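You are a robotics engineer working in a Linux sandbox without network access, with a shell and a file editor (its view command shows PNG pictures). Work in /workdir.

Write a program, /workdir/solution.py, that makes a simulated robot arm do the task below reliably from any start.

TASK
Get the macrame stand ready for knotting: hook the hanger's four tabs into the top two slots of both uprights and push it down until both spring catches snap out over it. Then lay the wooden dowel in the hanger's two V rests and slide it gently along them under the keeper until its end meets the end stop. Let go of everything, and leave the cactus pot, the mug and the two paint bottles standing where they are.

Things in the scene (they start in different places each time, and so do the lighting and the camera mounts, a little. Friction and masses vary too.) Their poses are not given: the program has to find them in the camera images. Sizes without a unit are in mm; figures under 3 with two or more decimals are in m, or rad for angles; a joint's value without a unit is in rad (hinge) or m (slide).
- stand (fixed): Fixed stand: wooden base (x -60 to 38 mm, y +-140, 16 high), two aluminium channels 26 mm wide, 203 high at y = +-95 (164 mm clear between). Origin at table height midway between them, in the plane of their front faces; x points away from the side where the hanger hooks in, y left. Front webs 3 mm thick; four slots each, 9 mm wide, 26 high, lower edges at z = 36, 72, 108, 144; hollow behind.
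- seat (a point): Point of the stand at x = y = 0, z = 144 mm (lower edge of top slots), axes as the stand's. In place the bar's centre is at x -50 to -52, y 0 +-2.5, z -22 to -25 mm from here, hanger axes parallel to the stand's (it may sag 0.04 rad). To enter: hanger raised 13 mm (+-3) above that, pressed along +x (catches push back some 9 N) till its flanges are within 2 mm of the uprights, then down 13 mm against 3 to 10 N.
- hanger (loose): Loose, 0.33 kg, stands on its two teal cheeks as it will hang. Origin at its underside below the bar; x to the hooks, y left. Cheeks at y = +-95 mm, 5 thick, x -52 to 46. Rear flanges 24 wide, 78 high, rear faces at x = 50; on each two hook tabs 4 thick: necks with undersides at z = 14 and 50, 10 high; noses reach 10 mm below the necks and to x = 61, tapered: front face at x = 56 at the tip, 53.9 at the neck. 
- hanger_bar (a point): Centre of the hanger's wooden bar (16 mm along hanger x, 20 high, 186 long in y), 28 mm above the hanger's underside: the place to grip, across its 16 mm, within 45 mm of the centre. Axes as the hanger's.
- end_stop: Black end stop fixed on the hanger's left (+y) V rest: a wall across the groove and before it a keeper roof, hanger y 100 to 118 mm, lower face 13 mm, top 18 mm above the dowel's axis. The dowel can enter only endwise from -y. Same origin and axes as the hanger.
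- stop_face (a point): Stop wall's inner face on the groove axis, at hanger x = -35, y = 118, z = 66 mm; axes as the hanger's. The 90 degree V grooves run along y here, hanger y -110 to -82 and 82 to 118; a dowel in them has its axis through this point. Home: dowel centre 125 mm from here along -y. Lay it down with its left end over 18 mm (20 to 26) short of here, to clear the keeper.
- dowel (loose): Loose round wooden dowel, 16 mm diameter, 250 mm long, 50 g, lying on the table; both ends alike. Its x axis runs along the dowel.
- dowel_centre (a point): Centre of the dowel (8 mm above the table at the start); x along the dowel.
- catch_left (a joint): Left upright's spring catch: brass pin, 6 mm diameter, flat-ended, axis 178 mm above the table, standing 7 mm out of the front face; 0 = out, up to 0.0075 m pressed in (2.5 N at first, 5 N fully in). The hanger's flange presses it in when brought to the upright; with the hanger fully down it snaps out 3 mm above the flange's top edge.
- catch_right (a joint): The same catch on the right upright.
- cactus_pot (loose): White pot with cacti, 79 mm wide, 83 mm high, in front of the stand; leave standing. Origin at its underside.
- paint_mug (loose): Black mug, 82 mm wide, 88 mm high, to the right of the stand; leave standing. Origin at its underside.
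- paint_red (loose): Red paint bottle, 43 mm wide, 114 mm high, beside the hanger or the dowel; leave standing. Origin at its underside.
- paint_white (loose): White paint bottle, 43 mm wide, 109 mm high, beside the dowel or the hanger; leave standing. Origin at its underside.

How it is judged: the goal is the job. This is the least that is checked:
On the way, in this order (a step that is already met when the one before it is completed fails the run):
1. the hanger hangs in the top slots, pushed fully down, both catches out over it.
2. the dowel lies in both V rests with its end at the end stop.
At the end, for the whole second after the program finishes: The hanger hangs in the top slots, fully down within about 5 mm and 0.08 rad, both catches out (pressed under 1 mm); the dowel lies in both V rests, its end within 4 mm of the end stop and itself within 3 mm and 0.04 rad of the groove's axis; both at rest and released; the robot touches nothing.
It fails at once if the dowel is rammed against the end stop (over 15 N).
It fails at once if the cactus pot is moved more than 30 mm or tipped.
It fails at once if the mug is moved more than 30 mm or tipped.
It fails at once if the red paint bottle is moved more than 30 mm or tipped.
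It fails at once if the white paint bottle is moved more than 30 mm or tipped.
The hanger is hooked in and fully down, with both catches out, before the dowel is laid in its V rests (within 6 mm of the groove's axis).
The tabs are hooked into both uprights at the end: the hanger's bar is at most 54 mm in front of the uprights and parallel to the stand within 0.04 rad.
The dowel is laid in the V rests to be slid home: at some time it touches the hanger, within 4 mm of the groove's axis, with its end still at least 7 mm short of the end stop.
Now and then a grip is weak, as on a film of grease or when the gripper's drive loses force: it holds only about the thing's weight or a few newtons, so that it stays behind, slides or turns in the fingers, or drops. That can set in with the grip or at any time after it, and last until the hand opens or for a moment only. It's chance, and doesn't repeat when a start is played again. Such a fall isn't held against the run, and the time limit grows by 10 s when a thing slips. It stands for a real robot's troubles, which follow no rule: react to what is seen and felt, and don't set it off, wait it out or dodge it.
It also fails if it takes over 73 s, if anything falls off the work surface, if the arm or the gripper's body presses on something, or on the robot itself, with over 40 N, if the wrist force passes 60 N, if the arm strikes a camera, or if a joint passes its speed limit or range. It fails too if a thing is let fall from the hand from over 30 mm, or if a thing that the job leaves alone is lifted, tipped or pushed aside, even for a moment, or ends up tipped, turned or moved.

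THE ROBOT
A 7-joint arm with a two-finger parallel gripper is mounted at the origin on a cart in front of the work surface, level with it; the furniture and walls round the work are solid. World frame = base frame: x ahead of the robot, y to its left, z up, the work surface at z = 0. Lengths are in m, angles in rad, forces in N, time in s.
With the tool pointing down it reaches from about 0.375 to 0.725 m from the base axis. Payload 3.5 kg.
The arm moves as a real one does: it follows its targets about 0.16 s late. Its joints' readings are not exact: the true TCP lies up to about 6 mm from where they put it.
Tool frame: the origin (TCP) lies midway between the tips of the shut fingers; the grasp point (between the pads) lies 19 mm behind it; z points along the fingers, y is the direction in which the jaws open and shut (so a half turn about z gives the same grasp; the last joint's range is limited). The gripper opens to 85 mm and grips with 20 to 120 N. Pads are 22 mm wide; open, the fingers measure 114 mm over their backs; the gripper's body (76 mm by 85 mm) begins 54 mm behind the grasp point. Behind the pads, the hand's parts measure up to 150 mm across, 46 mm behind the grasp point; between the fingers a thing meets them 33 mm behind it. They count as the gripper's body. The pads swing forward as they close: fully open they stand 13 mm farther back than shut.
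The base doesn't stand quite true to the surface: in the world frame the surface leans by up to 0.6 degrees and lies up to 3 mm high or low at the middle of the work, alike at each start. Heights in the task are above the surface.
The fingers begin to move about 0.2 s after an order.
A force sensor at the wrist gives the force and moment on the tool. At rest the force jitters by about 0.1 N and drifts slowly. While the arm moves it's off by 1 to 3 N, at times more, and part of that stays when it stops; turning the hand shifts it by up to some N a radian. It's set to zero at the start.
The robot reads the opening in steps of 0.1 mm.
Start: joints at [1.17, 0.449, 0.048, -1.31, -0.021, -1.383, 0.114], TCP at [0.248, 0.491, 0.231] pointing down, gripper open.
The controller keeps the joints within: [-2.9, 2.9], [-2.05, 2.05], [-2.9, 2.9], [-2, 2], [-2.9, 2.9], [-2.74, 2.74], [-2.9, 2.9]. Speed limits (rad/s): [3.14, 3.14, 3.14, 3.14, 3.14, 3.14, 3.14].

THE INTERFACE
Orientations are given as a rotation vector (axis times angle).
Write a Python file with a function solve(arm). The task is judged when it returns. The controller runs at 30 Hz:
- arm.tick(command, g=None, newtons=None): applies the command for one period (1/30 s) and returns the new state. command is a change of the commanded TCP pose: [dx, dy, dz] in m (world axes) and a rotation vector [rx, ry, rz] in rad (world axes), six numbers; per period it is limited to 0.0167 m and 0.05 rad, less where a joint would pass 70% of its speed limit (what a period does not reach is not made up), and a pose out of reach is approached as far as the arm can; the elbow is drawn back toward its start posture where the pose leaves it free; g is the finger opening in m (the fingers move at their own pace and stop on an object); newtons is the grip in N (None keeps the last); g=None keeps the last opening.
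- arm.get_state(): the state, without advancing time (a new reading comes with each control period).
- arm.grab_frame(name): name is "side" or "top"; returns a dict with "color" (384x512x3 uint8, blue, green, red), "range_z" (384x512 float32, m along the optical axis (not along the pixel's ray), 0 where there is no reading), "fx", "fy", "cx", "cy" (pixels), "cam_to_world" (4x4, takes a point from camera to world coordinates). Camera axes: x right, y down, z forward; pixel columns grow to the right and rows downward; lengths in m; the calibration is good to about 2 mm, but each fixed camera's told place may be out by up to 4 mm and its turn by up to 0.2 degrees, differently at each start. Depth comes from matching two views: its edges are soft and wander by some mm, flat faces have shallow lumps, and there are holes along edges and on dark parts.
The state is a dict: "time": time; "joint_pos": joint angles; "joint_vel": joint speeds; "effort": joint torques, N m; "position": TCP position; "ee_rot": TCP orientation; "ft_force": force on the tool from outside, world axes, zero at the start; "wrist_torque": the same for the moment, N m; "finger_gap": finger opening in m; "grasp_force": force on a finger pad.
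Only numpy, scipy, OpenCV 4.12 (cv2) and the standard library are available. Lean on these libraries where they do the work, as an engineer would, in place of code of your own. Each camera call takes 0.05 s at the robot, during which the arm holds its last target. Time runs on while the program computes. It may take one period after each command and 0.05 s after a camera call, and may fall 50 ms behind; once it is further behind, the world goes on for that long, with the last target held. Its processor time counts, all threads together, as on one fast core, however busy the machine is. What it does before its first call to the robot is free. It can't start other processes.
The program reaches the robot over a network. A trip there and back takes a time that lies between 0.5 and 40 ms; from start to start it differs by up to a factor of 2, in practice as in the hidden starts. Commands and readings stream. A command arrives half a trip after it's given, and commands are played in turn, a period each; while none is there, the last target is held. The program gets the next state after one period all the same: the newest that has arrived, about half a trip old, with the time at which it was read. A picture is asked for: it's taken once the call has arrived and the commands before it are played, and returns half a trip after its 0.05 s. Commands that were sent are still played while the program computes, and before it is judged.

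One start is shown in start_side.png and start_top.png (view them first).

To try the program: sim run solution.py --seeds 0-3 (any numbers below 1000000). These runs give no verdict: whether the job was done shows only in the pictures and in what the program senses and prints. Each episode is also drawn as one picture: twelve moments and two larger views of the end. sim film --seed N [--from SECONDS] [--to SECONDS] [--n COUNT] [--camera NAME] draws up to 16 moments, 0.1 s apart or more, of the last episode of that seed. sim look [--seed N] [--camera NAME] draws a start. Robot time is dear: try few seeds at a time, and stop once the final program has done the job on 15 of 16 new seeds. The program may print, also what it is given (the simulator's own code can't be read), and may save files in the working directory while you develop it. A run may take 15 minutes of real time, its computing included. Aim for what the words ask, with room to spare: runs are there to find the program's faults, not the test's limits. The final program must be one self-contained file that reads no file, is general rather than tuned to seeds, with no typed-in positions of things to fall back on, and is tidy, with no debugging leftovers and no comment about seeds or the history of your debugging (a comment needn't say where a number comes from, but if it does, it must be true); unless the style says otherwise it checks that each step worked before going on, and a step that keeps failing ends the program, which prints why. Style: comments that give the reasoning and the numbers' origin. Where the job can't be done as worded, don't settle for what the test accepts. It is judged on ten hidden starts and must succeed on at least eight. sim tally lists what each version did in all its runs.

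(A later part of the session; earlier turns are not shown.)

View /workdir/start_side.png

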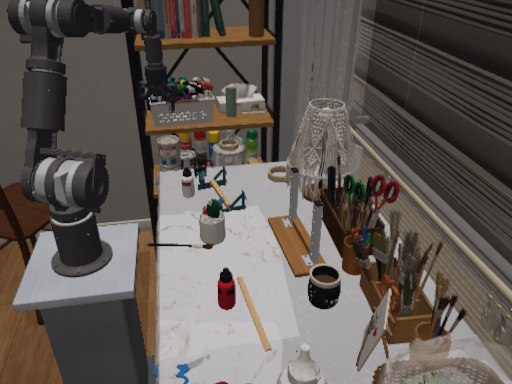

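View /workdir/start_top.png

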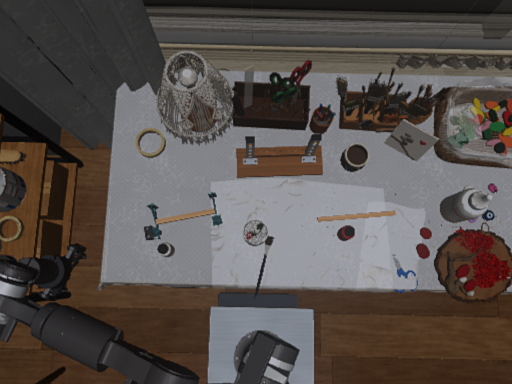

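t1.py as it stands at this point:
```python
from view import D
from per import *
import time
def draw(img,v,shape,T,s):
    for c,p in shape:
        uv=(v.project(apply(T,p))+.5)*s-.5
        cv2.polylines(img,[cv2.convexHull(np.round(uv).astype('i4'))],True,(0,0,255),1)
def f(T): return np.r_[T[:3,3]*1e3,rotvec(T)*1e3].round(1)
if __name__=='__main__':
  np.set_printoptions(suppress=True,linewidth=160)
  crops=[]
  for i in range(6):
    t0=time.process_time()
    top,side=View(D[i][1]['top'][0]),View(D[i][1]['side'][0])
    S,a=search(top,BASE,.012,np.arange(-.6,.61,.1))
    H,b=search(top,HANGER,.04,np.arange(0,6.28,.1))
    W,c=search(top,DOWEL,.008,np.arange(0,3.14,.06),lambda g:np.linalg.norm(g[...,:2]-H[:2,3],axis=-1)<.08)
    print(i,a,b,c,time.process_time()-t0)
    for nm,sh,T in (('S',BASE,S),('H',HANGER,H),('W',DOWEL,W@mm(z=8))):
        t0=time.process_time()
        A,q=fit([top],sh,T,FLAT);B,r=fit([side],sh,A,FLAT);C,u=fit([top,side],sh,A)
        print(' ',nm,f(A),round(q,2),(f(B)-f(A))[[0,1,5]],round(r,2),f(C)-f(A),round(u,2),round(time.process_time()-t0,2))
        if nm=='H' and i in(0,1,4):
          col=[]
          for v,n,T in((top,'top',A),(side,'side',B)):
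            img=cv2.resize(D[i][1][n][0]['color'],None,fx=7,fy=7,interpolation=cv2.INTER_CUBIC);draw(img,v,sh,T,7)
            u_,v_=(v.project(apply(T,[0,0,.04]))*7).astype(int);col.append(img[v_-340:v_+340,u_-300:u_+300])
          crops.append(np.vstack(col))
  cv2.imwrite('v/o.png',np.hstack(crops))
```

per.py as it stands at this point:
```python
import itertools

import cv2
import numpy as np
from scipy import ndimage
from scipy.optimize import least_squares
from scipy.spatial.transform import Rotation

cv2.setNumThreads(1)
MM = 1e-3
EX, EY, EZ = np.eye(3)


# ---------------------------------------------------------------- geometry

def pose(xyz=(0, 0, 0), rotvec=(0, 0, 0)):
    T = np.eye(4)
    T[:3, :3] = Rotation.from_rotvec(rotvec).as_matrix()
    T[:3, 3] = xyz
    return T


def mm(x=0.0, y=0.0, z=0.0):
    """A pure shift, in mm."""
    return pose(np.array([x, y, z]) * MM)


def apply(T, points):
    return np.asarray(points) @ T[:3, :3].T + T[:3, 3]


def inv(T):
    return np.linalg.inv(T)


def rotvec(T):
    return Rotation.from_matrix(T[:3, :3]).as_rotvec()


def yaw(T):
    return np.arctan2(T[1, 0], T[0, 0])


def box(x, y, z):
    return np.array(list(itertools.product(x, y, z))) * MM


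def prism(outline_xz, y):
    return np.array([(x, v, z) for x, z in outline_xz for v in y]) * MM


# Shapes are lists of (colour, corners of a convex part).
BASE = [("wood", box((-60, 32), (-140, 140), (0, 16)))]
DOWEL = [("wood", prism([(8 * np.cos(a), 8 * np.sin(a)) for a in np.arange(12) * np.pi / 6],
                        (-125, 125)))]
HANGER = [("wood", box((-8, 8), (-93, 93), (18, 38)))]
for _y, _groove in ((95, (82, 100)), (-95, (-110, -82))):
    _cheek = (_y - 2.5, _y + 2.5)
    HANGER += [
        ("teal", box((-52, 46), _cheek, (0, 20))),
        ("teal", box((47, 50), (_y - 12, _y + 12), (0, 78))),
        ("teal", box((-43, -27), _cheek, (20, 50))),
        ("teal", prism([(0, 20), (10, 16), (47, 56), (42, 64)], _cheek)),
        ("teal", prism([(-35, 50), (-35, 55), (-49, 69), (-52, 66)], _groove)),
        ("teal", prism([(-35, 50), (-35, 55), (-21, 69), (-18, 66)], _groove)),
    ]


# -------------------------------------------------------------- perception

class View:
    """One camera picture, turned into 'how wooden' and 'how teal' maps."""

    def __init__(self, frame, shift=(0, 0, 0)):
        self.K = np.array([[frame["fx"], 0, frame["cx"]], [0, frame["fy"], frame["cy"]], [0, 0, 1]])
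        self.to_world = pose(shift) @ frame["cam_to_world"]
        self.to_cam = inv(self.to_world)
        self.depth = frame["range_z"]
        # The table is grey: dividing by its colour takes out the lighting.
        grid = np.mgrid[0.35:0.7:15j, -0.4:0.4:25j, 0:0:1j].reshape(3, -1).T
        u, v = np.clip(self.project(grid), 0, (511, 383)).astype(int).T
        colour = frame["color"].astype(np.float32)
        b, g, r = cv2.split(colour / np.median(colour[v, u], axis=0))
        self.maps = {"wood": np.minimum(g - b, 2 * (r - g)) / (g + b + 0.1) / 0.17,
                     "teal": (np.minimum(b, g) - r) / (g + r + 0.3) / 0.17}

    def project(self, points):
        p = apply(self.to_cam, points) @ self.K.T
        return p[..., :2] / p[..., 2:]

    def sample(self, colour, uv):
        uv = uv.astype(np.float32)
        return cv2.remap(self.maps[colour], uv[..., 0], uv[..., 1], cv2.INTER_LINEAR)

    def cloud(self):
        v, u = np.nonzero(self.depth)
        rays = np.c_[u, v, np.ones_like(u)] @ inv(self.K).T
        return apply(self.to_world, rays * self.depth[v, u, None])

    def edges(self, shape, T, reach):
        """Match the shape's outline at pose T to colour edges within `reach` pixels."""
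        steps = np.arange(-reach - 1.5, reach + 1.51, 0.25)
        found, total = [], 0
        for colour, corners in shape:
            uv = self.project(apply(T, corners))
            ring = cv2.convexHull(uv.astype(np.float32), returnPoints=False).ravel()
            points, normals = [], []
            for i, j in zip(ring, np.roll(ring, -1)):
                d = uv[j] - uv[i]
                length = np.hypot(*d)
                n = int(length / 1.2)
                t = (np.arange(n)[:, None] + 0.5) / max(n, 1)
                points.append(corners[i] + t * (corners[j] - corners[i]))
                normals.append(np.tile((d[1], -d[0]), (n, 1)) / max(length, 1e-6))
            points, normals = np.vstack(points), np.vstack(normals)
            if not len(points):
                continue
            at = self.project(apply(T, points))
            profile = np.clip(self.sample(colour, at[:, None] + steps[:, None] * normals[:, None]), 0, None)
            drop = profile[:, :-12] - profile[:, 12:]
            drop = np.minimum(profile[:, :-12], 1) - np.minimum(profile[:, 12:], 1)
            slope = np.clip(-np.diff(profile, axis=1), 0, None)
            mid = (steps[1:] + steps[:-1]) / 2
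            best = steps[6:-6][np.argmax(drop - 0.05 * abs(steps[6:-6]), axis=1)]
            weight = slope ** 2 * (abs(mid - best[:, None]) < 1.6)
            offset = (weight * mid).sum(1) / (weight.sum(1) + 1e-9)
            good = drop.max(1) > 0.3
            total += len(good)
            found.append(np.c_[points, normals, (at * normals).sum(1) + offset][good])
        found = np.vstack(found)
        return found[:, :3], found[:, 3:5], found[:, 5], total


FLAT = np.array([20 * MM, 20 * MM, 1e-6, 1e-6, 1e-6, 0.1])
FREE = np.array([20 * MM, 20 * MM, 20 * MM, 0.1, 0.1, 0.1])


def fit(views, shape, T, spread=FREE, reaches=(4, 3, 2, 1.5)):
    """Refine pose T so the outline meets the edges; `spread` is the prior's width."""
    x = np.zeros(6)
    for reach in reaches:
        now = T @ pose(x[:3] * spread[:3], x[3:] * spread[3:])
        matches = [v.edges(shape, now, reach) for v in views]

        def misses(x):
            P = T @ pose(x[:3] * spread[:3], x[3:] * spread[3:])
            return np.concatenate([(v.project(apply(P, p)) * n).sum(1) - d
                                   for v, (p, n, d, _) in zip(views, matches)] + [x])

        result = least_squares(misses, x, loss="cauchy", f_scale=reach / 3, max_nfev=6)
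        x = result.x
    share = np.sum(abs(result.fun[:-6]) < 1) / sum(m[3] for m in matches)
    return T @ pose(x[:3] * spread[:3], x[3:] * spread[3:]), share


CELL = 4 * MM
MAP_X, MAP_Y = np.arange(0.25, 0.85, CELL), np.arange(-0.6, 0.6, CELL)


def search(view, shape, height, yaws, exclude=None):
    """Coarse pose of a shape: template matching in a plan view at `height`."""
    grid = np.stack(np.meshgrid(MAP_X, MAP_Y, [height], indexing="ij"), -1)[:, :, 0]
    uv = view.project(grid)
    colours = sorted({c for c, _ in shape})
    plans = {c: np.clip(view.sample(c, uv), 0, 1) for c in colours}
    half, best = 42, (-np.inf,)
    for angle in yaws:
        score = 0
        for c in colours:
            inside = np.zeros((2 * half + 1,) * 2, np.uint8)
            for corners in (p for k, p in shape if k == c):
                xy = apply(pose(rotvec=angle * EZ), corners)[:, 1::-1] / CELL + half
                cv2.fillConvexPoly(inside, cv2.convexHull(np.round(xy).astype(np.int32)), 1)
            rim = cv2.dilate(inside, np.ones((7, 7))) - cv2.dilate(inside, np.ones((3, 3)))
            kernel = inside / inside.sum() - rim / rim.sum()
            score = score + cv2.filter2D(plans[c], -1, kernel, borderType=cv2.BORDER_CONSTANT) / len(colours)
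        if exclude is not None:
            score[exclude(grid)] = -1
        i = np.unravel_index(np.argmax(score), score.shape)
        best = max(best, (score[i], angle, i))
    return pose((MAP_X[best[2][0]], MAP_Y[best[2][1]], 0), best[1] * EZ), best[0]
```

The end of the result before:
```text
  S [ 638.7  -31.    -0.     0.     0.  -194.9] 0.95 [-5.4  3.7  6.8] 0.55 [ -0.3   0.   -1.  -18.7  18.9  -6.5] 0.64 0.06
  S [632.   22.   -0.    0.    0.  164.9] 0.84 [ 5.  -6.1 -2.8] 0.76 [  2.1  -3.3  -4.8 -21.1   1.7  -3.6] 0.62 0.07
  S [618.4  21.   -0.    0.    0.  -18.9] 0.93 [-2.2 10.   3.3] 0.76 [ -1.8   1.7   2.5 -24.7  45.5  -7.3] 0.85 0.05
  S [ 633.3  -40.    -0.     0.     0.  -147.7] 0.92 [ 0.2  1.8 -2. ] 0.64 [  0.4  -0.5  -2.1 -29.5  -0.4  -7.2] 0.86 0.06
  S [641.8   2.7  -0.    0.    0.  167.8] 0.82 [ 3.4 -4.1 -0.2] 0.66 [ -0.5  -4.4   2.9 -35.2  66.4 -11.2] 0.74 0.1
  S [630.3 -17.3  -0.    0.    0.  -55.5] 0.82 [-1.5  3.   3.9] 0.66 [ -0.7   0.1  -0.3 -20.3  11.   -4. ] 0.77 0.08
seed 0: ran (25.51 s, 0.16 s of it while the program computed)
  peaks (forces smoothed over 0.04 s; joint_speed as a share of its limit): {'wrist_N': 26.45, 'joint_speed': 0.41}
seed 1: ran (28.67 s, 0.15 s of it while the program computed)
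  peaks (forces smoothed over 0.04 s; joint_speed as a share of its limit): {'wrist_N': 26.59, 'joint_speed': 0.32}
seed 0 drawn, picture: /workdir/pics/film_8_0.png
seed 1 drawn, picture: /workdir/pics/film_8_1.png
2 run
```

```bash
cd /workdir; cat > plot.py <<'E'
import cv2,numpy as np
def plot(name,t,series,tags=None,W=1800,Hh=230):
    ims=[]
    for lab,Y in series:
        Y=np.array(Y).reshape(len(t),-1);im=np.full((Hh,W,3),255,'u1');lo,hi=Y.min(),Y.max()+1e-9
        X=((t-t[0])/(t[-1]-t[0])*(W-60)+55)
        yy=lambda y:Hh-12-(y-lo)/(hi-lo)*(Hh-30)
        st=10**np.floor(np.log10((hi-lo)/2));st*=2 if (hi-lo)/st>9 else 1
        for y in np.arange(np.ceil(lo/st),hi/st)*st:
            cv2.line(im,(55,int(yy(y))),(W,int(yy(y))),(225,)*3);cv2.putText(im,'%g'%round(y,4),(0,int(yy(y))+4),0,.4,(0,0,0))
        for s in np.arange(np.ceil(t[0]),t[-1]):
            x=int(np.interp(s,t,X));cv2.line(im,(x,0),(x,Hh),(235,)*3);cv2.putText(im,'%d'%s,(x,Hh-1),0,.35,(0,0,0))
        if tags:
            for i in range(1,len(t)):
                if tags[i]!=tags[i-1]: cv2.line(im,(int(X[i]),0),(int(X[i]),Hh),(120,)*3);cv2.putText(im,tags[i],(int(X[i]),24),0,.4,(0,0,0))
        for k in range(Y.shape[1]): cv2.polylines(im,[np.c_[X,yy(Y[:,k])].astype('i4')],False,[(0,0,255),(0,160,0),(255,0,0),(0,0,0)][k%4],1,cv2.LINE_AA)
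        cv2.putText(im,lab,(60,11),0,.45,(0,0,0));ims.append(im)
    cv2.imwrite(name,np.vstack(ims))
E
cat > a1.py <<'E'
from per import *;from plot import plot;import pickle
rows=[]
for k in (1,0):
    S,H,L,fr=pickle.load(open(f'e1_{k}.pkl','rb'));R=S[:3,:3]
    t=np.array([l[3]['time'] for l in L]);tags=[l[0] for l in L]
    pos=np.array([(inv(S)@l[2])[:3,3]*1e3 for l in L])
    plot(f'v/p{k}.png',t,[('pos',np.clip(pos-[-60,0,121],-30,30)),('cmd-pos',np.clip([(l[1]-l[2])[:3,3]@R*1e3 for l in L],-5,5)),('rot err',np.clip([rotvec(l[1]@inv(l[2]))@R*1e3 for l in L],-15,15)),('F',[l[3]['ft_force']@R for l in L]),('M',[l[3]['wrist_torque']@R for l in L]),('gap,grip',[(l[3]['finger_gap']*1e3,l[3]['grasp_force']) for l in L])],tags)
    for n,sl in (('top',np.s_[105:235,205:355]),('side',np.s_[130:290,210:360])):
        rows.append(np.hstack([cv2.resize(fr[q][1][n]['color'][sl],None,fx=3.2,fy=3.2,interpolation=cv2.INTER_CUBIC) for q in('stage','in','above','away')]))
cv2.imwrite('v/o.png',np.vstack(rows))
E
python3 a1.py
```

View /workdir/v/o.png

View /workdir/v/p1.png

View /workdir/v/p0.png

View /workdir/pics/film_8_0.png

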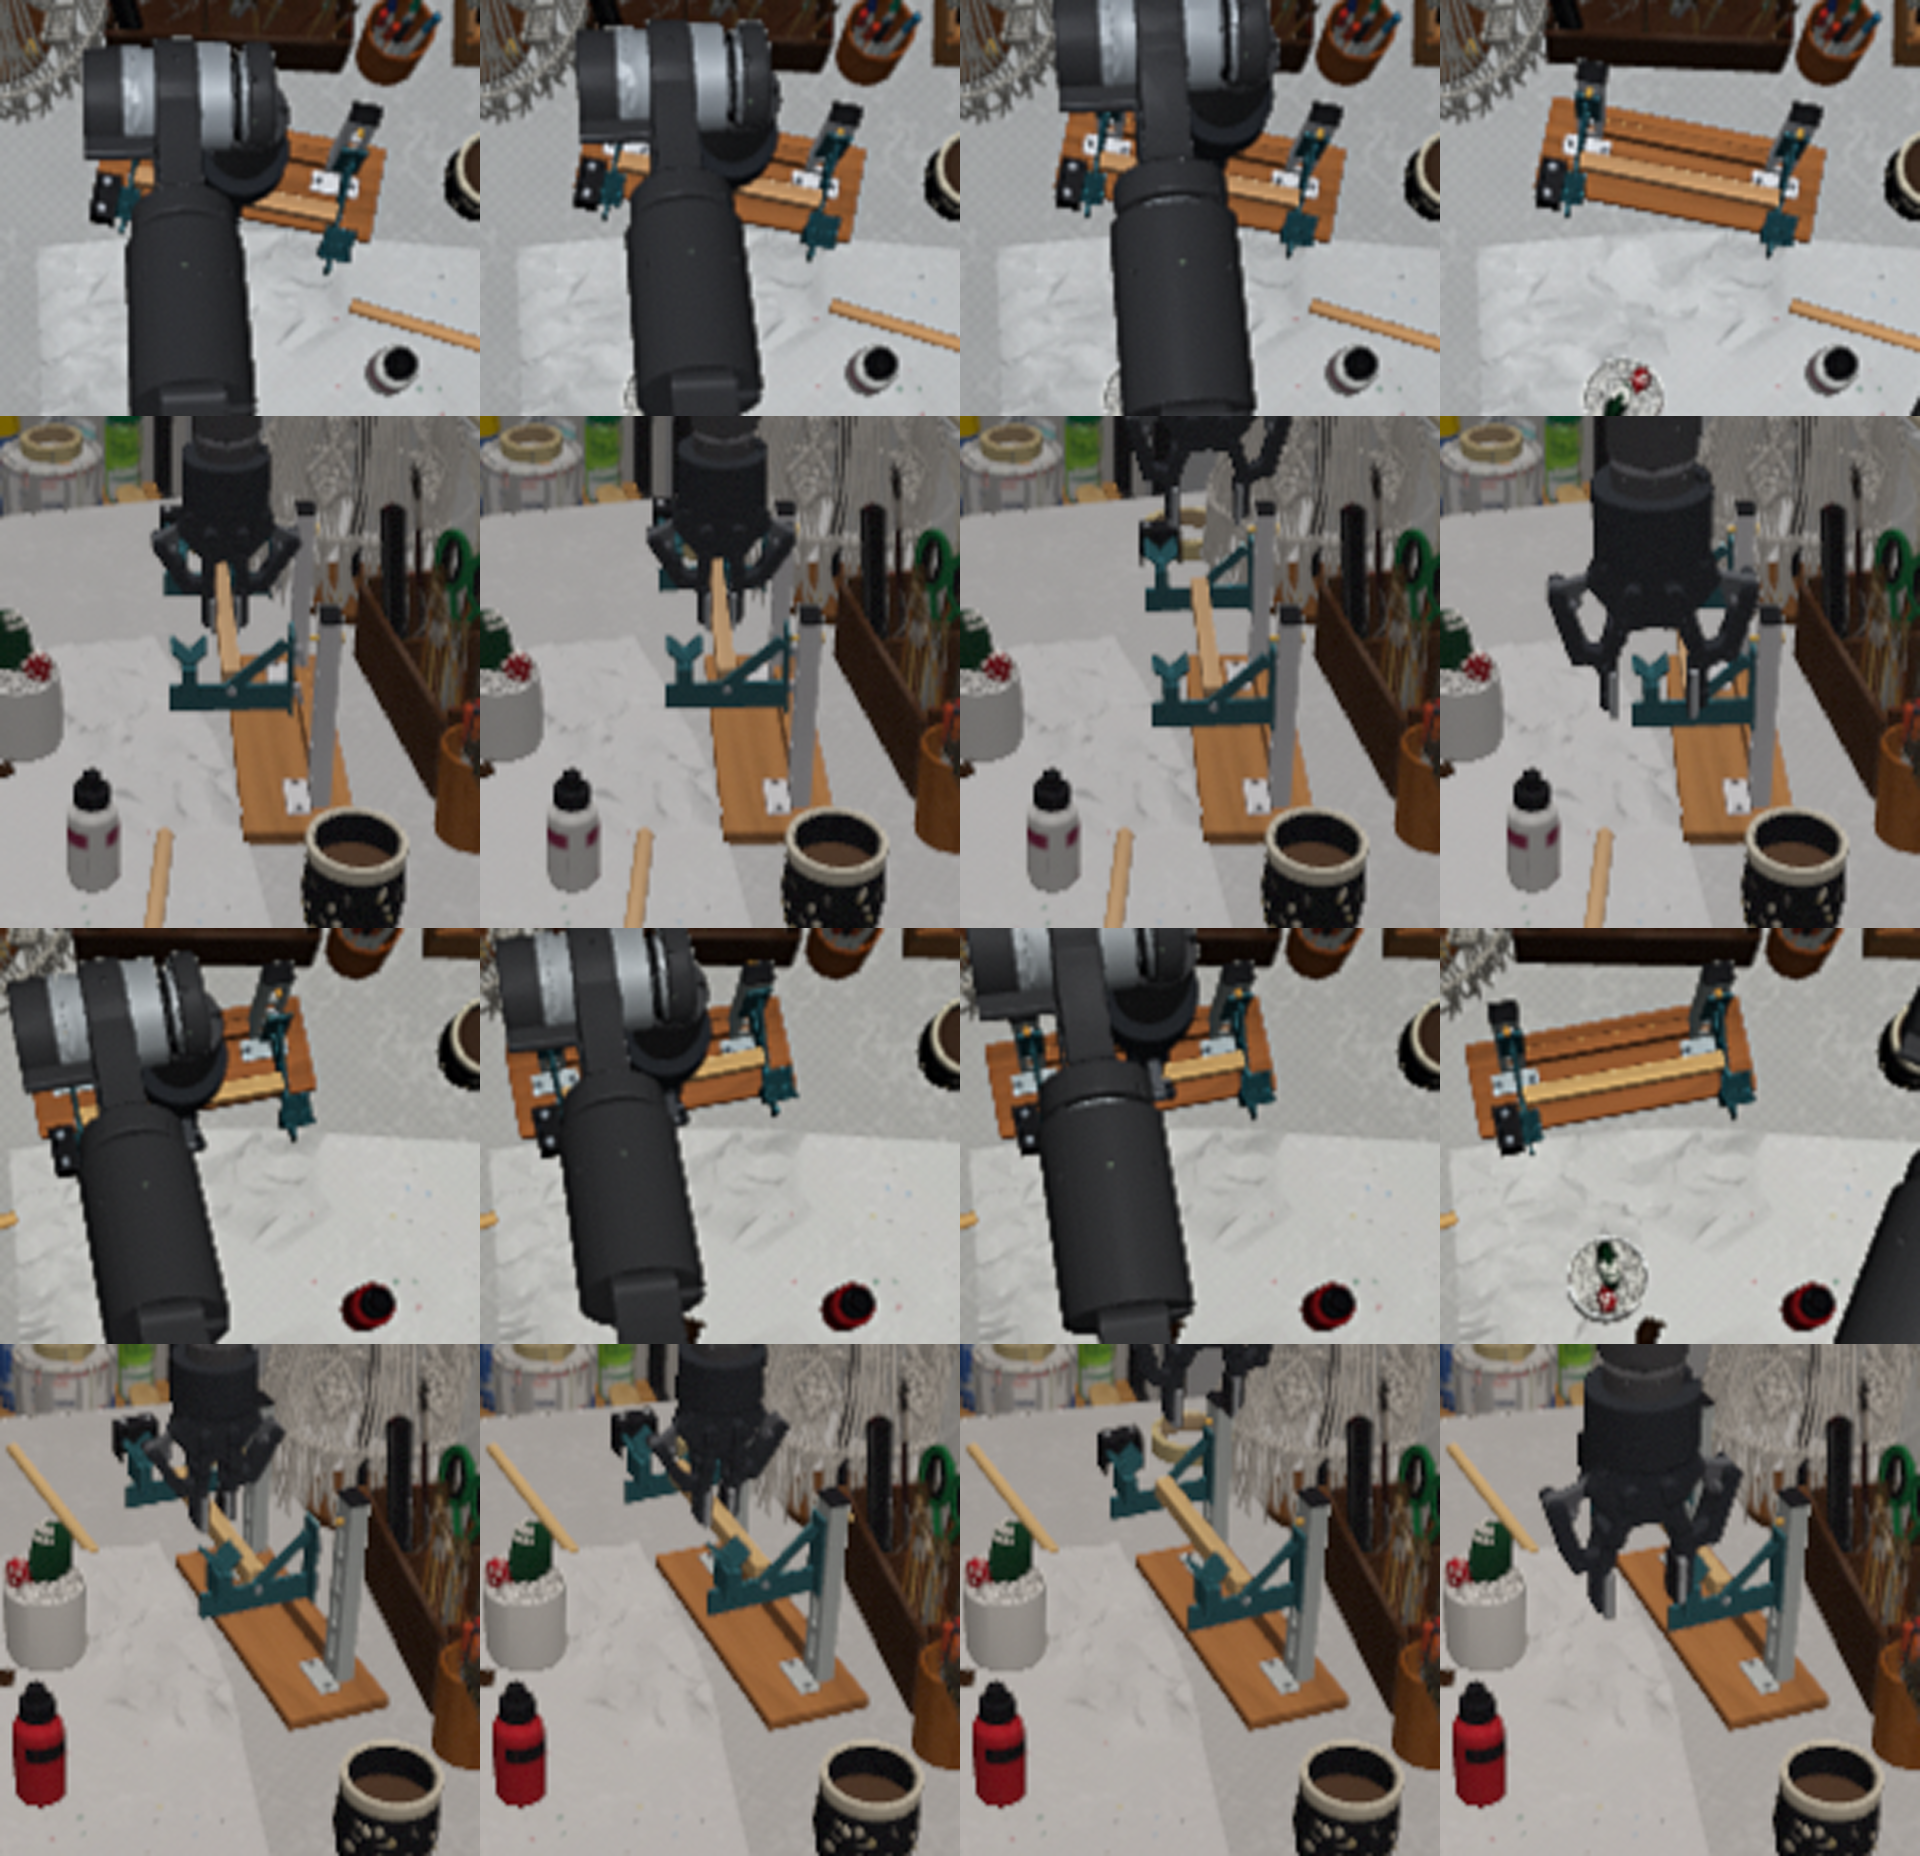

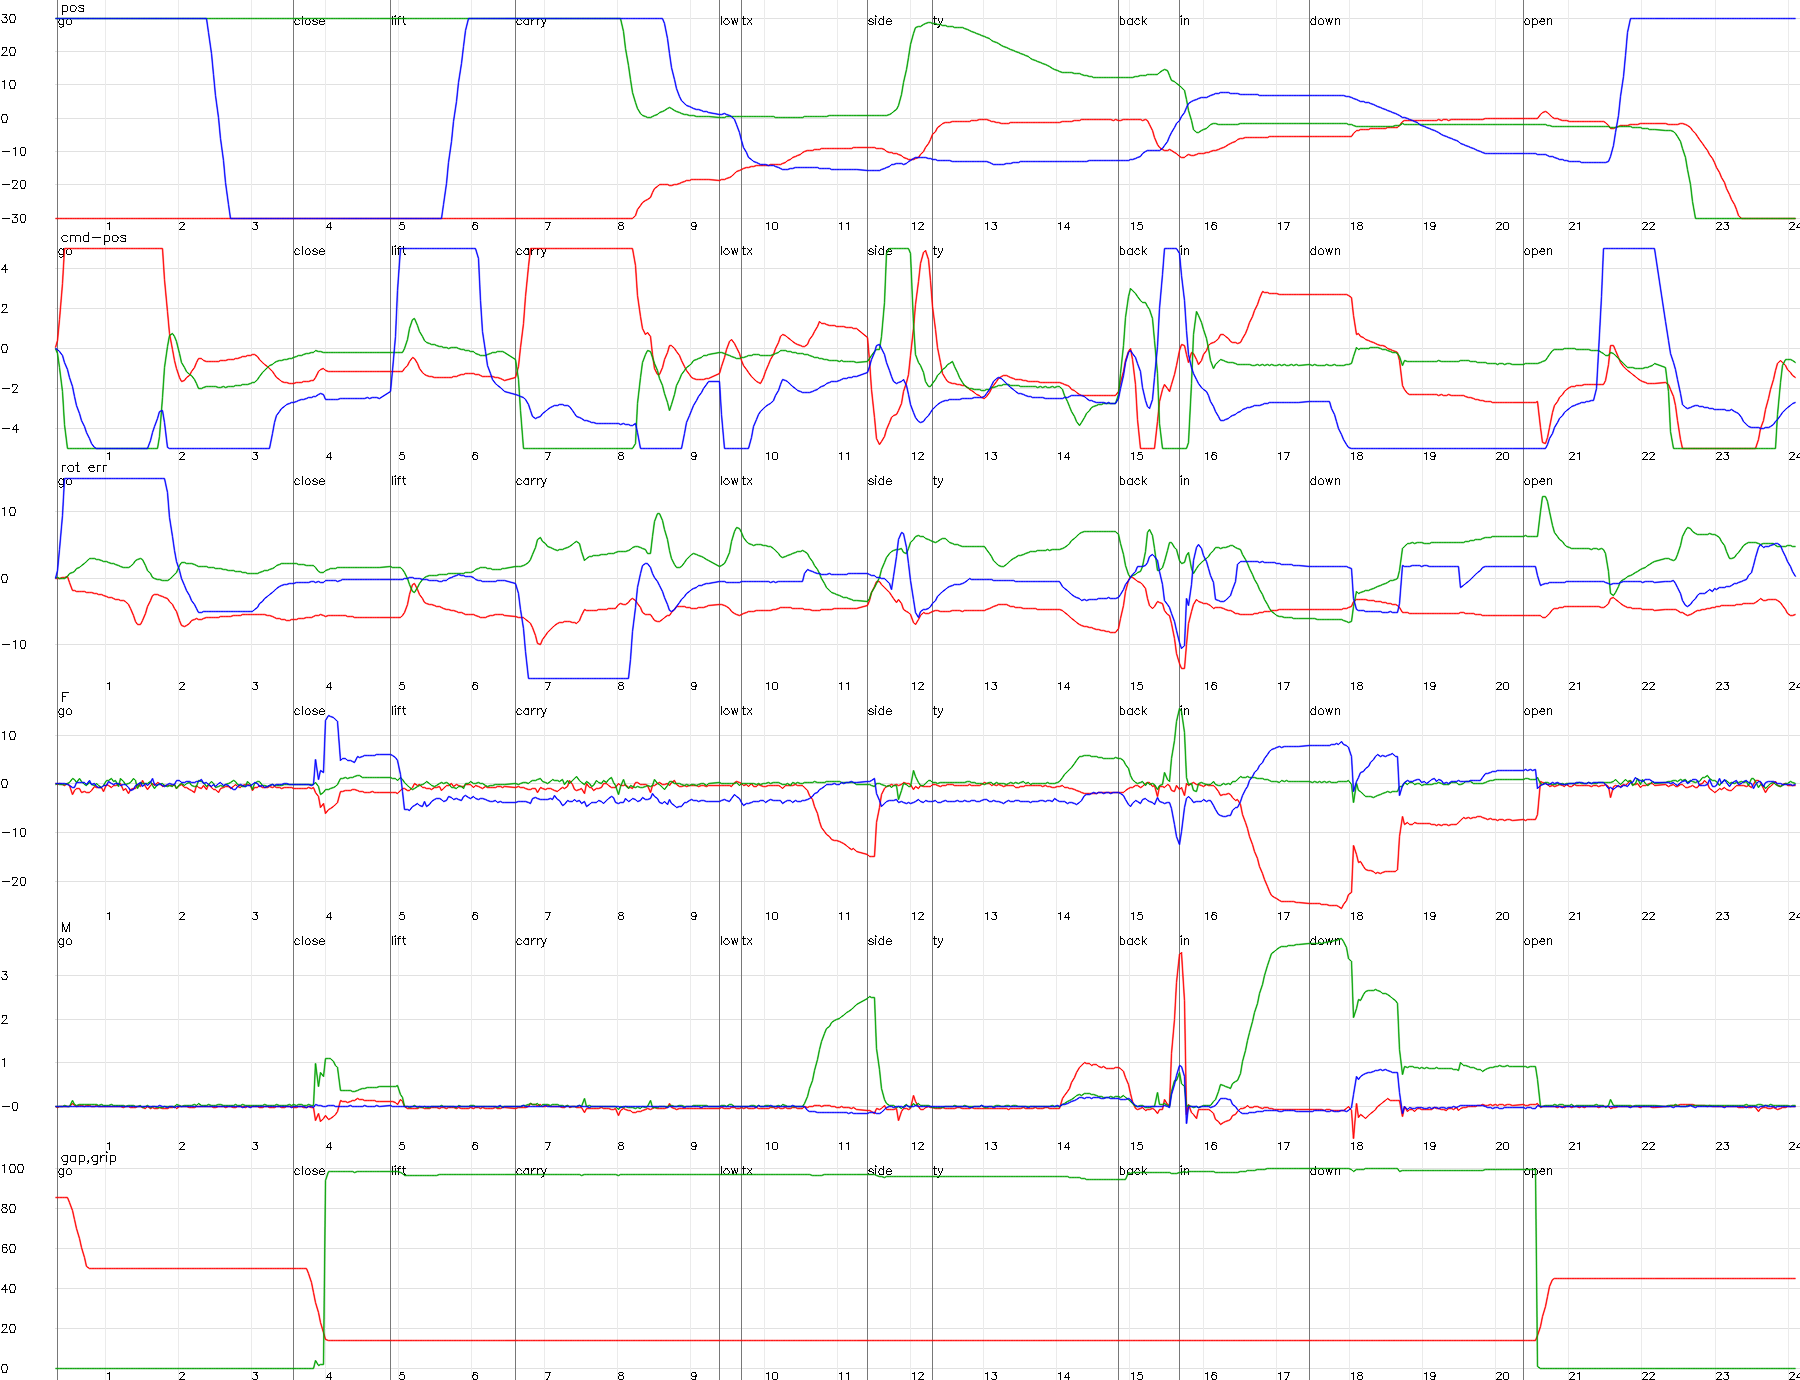

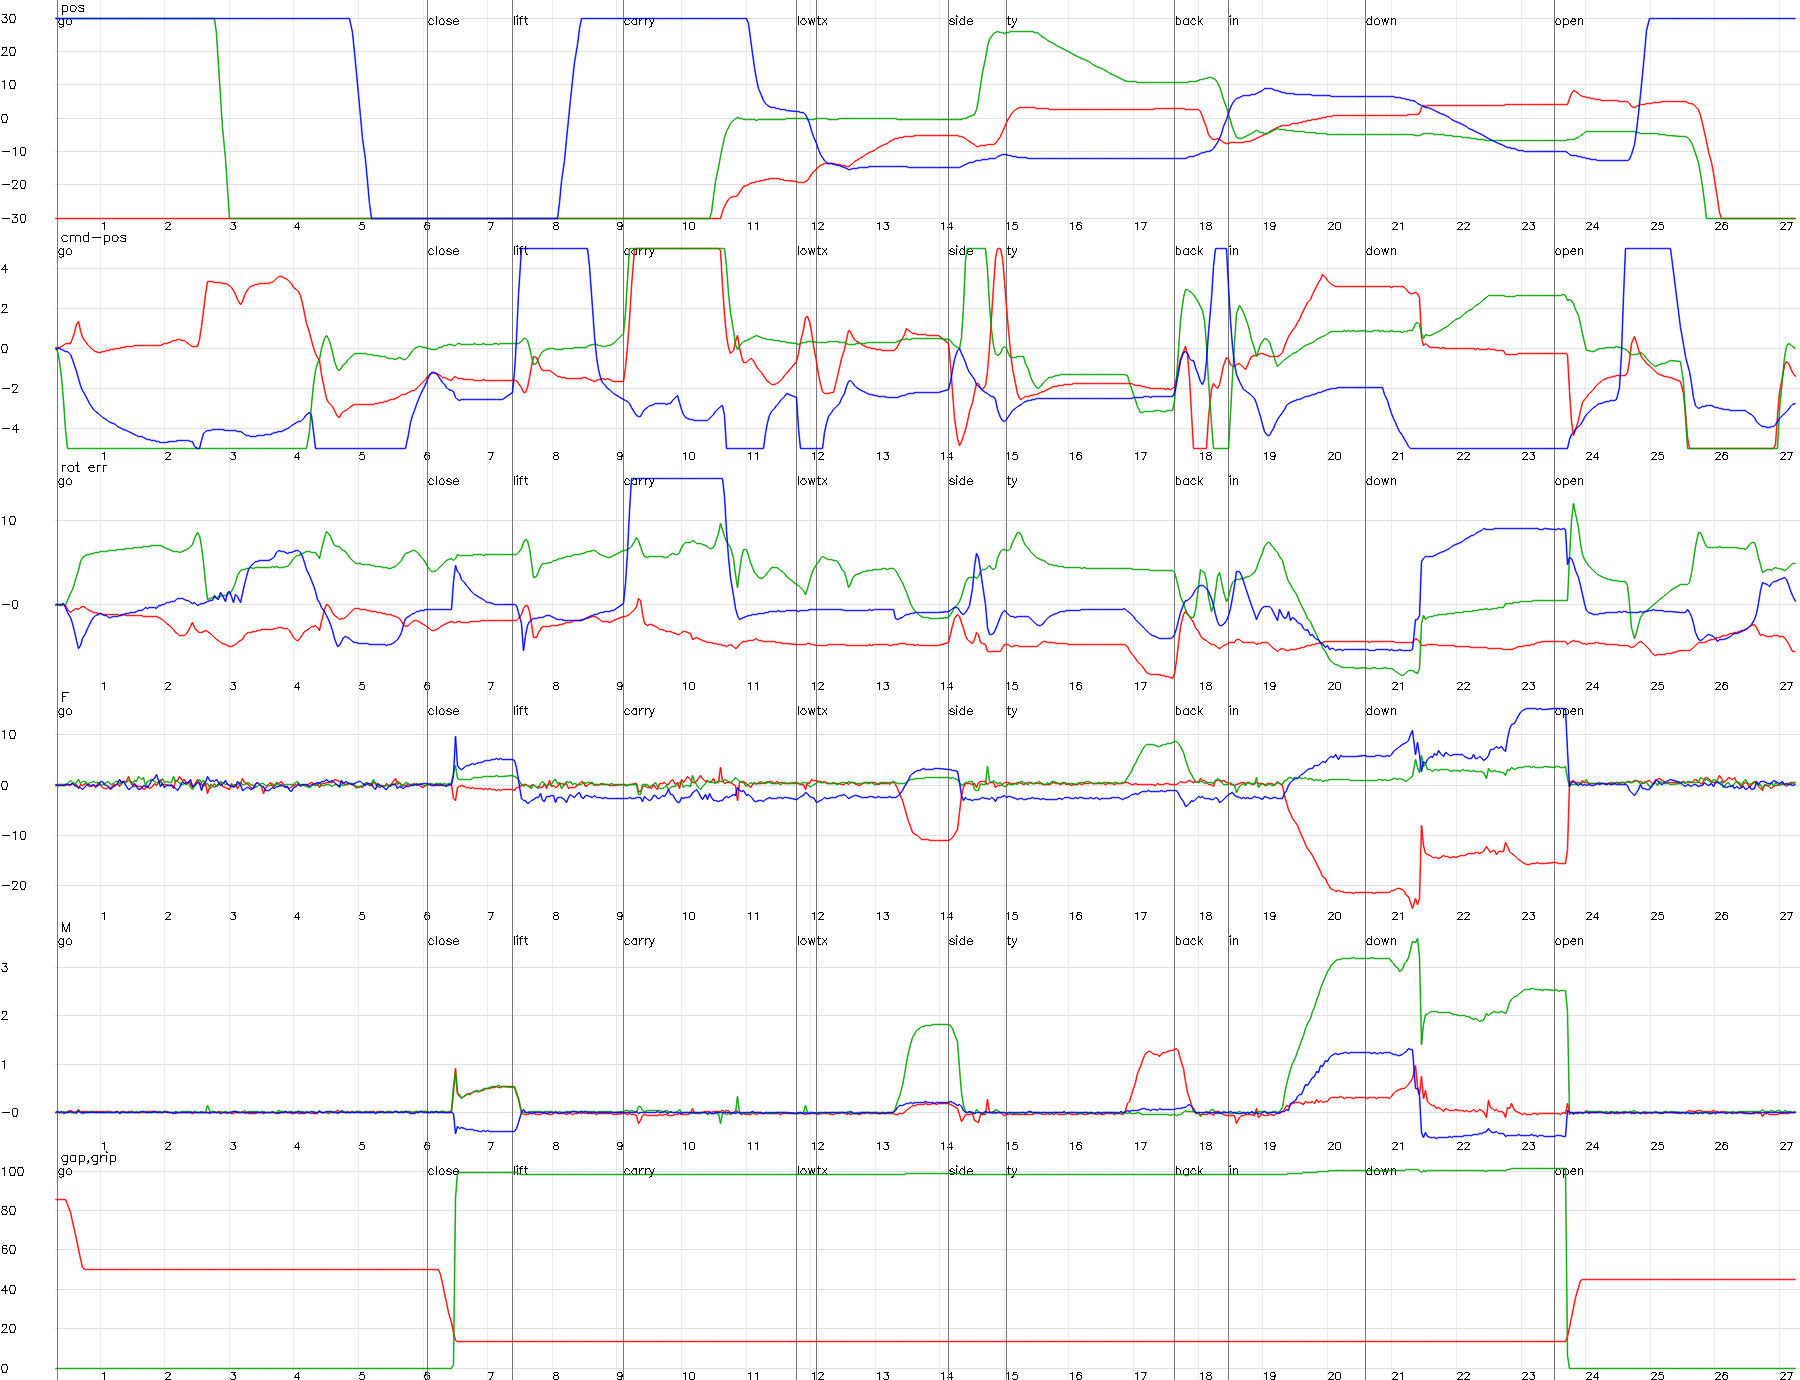

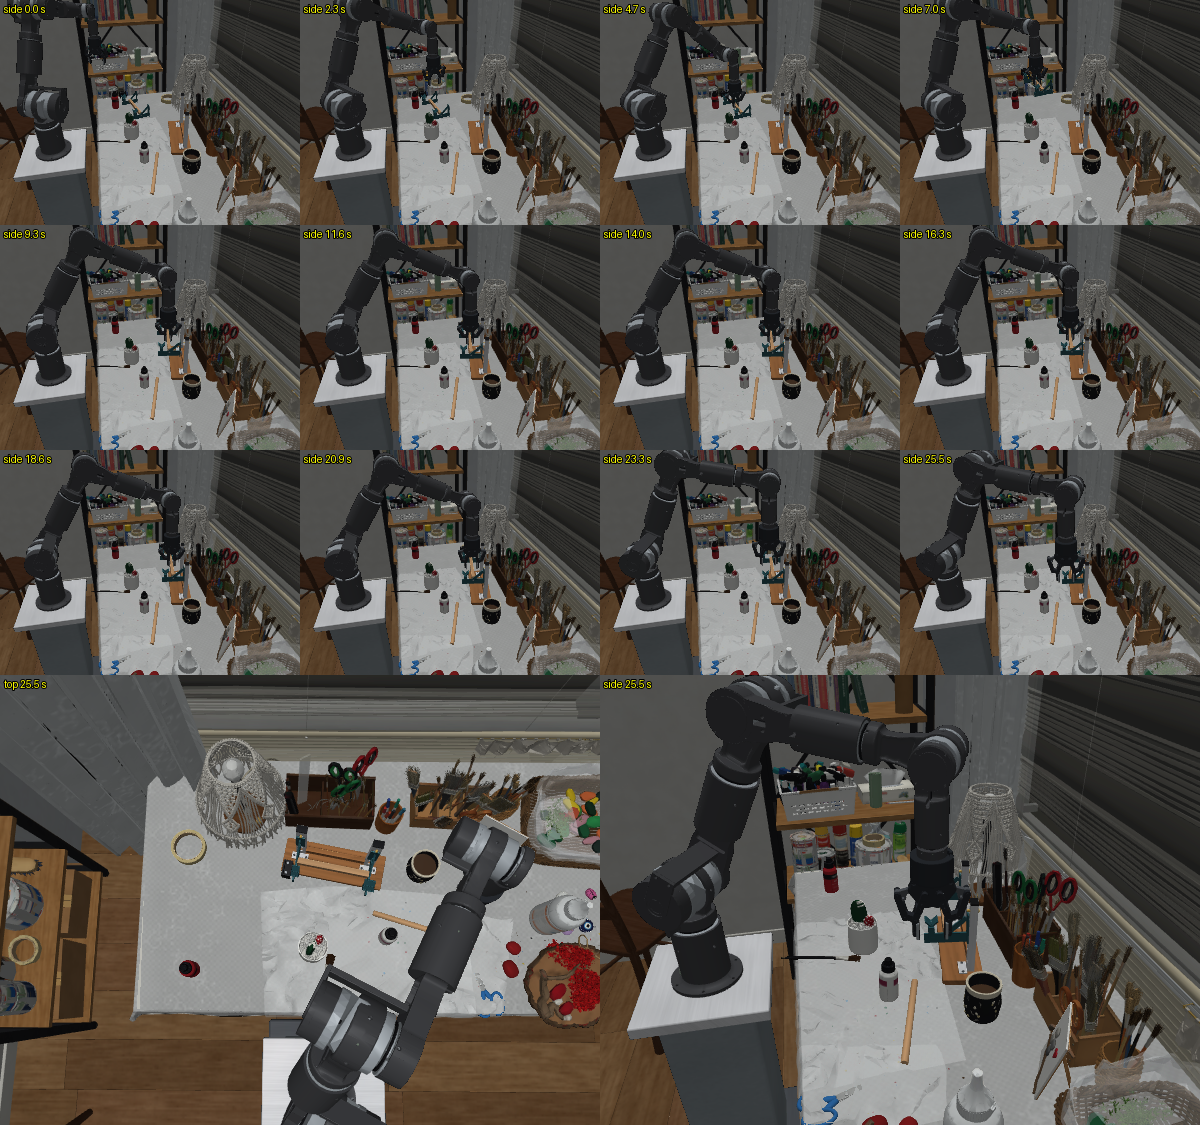

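```bash
cd /workdir; sed -i 's/(95, (82, 100))/(95, (82, 118))/' per.py; cat > a2.py <<'E'
from t1 import *
import pickle
np.set_printoptions(suppress=True,linewidth=160,precision=2)
for i in range(6):
    top,side=View(D[i][1]['top'][0]),View(D[i][1]['side'][0])
    S=fit([top],BASE,search(top,BASE,.012,np.arange(-.6,.61,.1))[0],FLAT)[0]
    H=fit([top],HANGER,search(top,HANGER,.04,np.arange(-1,1,.1))[0],FLAT)[0]
    W=fit([top],DOWEL,search(top,DOWEL,.008,np.arange(0,3.14,.06),lambda g:np.linalg.norm(g[...,:2]-H[:2,3],axis=-1)<.08)[0]@mm(z=8),FLAT)[0]
    for n,v in(('top',top),('side',side)):
        c=D[i][1][n][0]['color'].astype(float);c/=np.median(c[tuple(v.project(np.mgrid[0.35:0.7:15j, -0.4:0.4:25j, 0:0:1j].reshape(3, -1).T).clip(0,383).astype(int).T[::-1])],0)
        o=[]
        for T,p in((S,(-40,0,16)),(H,(0,0,36)),(W,(0,0,0))):
            uv=v.project(apply(T,(np.array(p)+np.linspace(-60,60,30)[:,None]*EY)*MM)).round().astype(int);o.append(np.median(c[uv[:,1],uv[:,0]],0))
        print(i,n,*o)
    P=top.cloud();m=(P[:,0]>.35)&(P[:,0]<.52)&(abs(P[:,1]-.03)<.09);print('cactus',np.sort(P[m,2])[-5:]*1e3)
    P=side.cloud();m=(P[:,0]>.35)&(P[:,0]<.52)&(abs(P[:,1]-.03)<.09);print('cactus',np.sort(P[m,2])[-5:]*1e3)
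for k in (1,0):
    S,H,L,fr=pickle.load(open(f'e1_{k}.pkl','rb'))
    top,side=[View(fr['start'][1][n]) for n in('top','side')]
    S2=fit([side],BASE,S,FLAT)[0];sh=S[:3,3]-S2[:3,3]
    G=inv(fr['grip'][0])@H
    print('G',f(G))
    for tag in('low',):
        l=[x for x in L if x[0]=='tx'][5:10];print(np.mean([x[3]['ft_force']@S[:3,:3] for x in l],0),1e3*np.mean([x[3]['wrist_torque']@S[:3,:3] for x in l],0))
    for q in('lift','stage','tx','in','down','above','away'):
        X,F=fr[q];V=[View(F['top']),View(F['side'],sh)]
        E=X@G if q not in('above','away') else S@mm(-51,0,94)
        T,s=fit(V,HANGER[1:],E,reaches=(5,4,3,2,1.5));T2,s2=fit(V,HANGER,E,reaches=(5,4,3,2,1.5))
        print(q,f(inv(S)@T),f(inv(E)@T),round(s,2),f(inv(E)@T2),round(s2,2))
E
python3 a2.py
```

```text
0 top [0.3  0.54 0.88] [0.59 0.87 1.16] [0.61 0.91 1.22]
0 side [0.4  0.65 0.93] [0.68 0.9  1.09] [0.66 0.89 1.08]
cactus [129.31 129.85 130.63 131.38 133.07]
cactus [131.43 132.25 132.28 132.32 134.55]
1 top [0.27 0.49 0.83] [0.59 0.94 1.18] [0.63 1.01 1.28]
1 side [0.37 0.63 0.94] [1.   1.05 1.11] [0.54 0.79 0.96]
cactus [135.26 135.95 136.61 137.96 139.38]
cactus [137.33 137.6  138.06 138.29 138.34]
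2 top [0.26 0.51 0.82] [0.59 0.94 1.22] [0.51 0.84 1.1 ]
2 side [0.4  0.69 0.95] [0.71 0.99 1.16] [0.57 0.81 0.97]
cactus [136.48 138.75 140.55 141.85 142.23]
cactus [130.84 130.88 131.73 133.68 134.08]
3 top [0.29 0.53 0.85] [0.69 1.03 1.31] [0.64 0.97 1.23]
3 side [0.36 0.62 0.88] [0.73 1.01 1.18] [0.64 0.89 1.06]
cactus [132.83 133.21 134.36 134.41 134.7 ]
cactus [131.11 131.26 131.37 131.75 132.06]
4 top [0.27 0.5  0.83] [0.47 0.75 1.01] [0.51 0.79 1.07]
4 side [0.46 0.67 0.91] [0.66 0.86 1.01] [0.64 0.84 0.99]
cactus [128.07 128.12 129.66 130.81 131.35]
cactus [114.07 115.04 115.25 115.56 117.24]
5 top [0.21 0.41 0.68] [0.48 0.75 0.96] [0.52 0.82 1.05]
5 side [0.3  0.55 0.79] [0.62 0.86 1.01] [0.65 0.89 1.05]
cactus [139.54 139.95 140.52 141.73 142.27]
cactus [119.58 121.17 121.55 125.98 126.46]
G [ -1.2   0.2 -16.5  -4.7   3.9  -0.2]
[-0.4  -0.02 -3.54] [-42.69  12.61   4.47]
lift [-246.7  282.3  160.5   19.2  -27.9  423.3] [  7.9  -0.5   4.9  13.1 -31.3   7.6] 0.36 [  8.7  -0.2   4.7  13.5 -46.8   2.8] 0.39
stage [-70.5   0.3 109.4  -1.8 -16.3  -6.8] [  9.2  -0.3   3.3  -1.2 -17.7  -7.4] 0.4 [  9.7  -0.3   2.9  -5.5 -22.1  -7.5] 0.39
tx [-60.9   0.6  92.5  -8.1 -18.7 -10.1] [  9.3  -0.4   3.6  -7.9 -26.   -9.3] 0.43 [  9.1  -0.5   3.5  -9.8 -23.2 -11.2] 0.42
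in [-57.3   0.7 113.6  25.  -33.8  -8.5] [  9.6   2.    2.4  12.4 -40.2  -8.6] 0.42 [  9.5   2.    2.2  10.5 -39.5  -8.2] 0.4
down [-51.6   0.4  96.7  27.  -36.3  -5. ] [  9.7   1.7   2.9  13.4 -30.3  -5.4] 0.39 [  9.5   1.7   2.6  10.5 -30.   -4.3] 0.37
above [-51.7   0.2  94.    5.  -42.9  -3.6] [ -0.7   0.2   0.    5.  -42.9  -3.6] 0.54 [ -0.7   0.1  -0.    4.3 -43.6  -3.7] 0.51
away [-51.7   0.   93.1  -2.  -43.5  -2.1] [ -0.7   0.   -0.9  -2.  -43.5  -2.1] 0.41 [ -1.1  -0.1  -0.9  -2.7 -41.1   0.4] 0.37
G [ -1.5  -0.8 -16.6  -4.8   4.    0.1]
[ 0.36  0.36 -2.58] [-24.48  -5.13  -3.51]
lift [-258.6 -255.9  156.1   -7.8  -17.7 -587.7] [ -0.    1.    0.4  -2.3 -19.1  -2.5] 0.38 [  0.9   0.8   0.4  -4.9 -27.   -0.9] 0.38
stage [-75.3   1.8 107.    2.1 -19.9  -6.7] [  4.9   2.9   0.3   2.3 -20.5  -7.5] 0.39 [  3.8   2.7   0.1   2.  -14.1  -9.4] 0.37
tx [-63.    1.   90.4   2.  -10.5   6.2] [  3.8   2.2   0.8   2.  -16.1   5.2] 0.39 [  4.    2.3   0.6   1.4 -16.1   3.6] 0.35
in [-56.6  -3.1 111.5  16.3 -17.   23.7] [  4.4   2.3   0.6   3.2 -25.8  13.8] 0.42 [  3.8   2.3   0.3   2.4 -21.   13.4] 0.39
down [-54.3  -4.8  95.3   9.3 -17.2   4.1] [  3.1   2.5   0.8  -3.6 -18.1   8.4] 0.43 [  3.1   2.7   0.5  -4.1 -18.    6.7] 0.4
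above [-53.6  -5.2  94.9   5.3 -35.1   0.6] [ -2.6  -5.2   0.9   5.3 -35.1   0.6] 0.47 [ -2.6  -5.1   0.6   5.6 -36.4  -1.5] 0.46
away [-52.6  -5.5  91.8 -28.5 -21.2 -11.4] [ -1.6  -5.5  -2.2 -28.5 -21.2 -11.4] 0.37 [ -1.9  -5.5  -1.9 -25.6 -23.6 -11.5] 0.34
```

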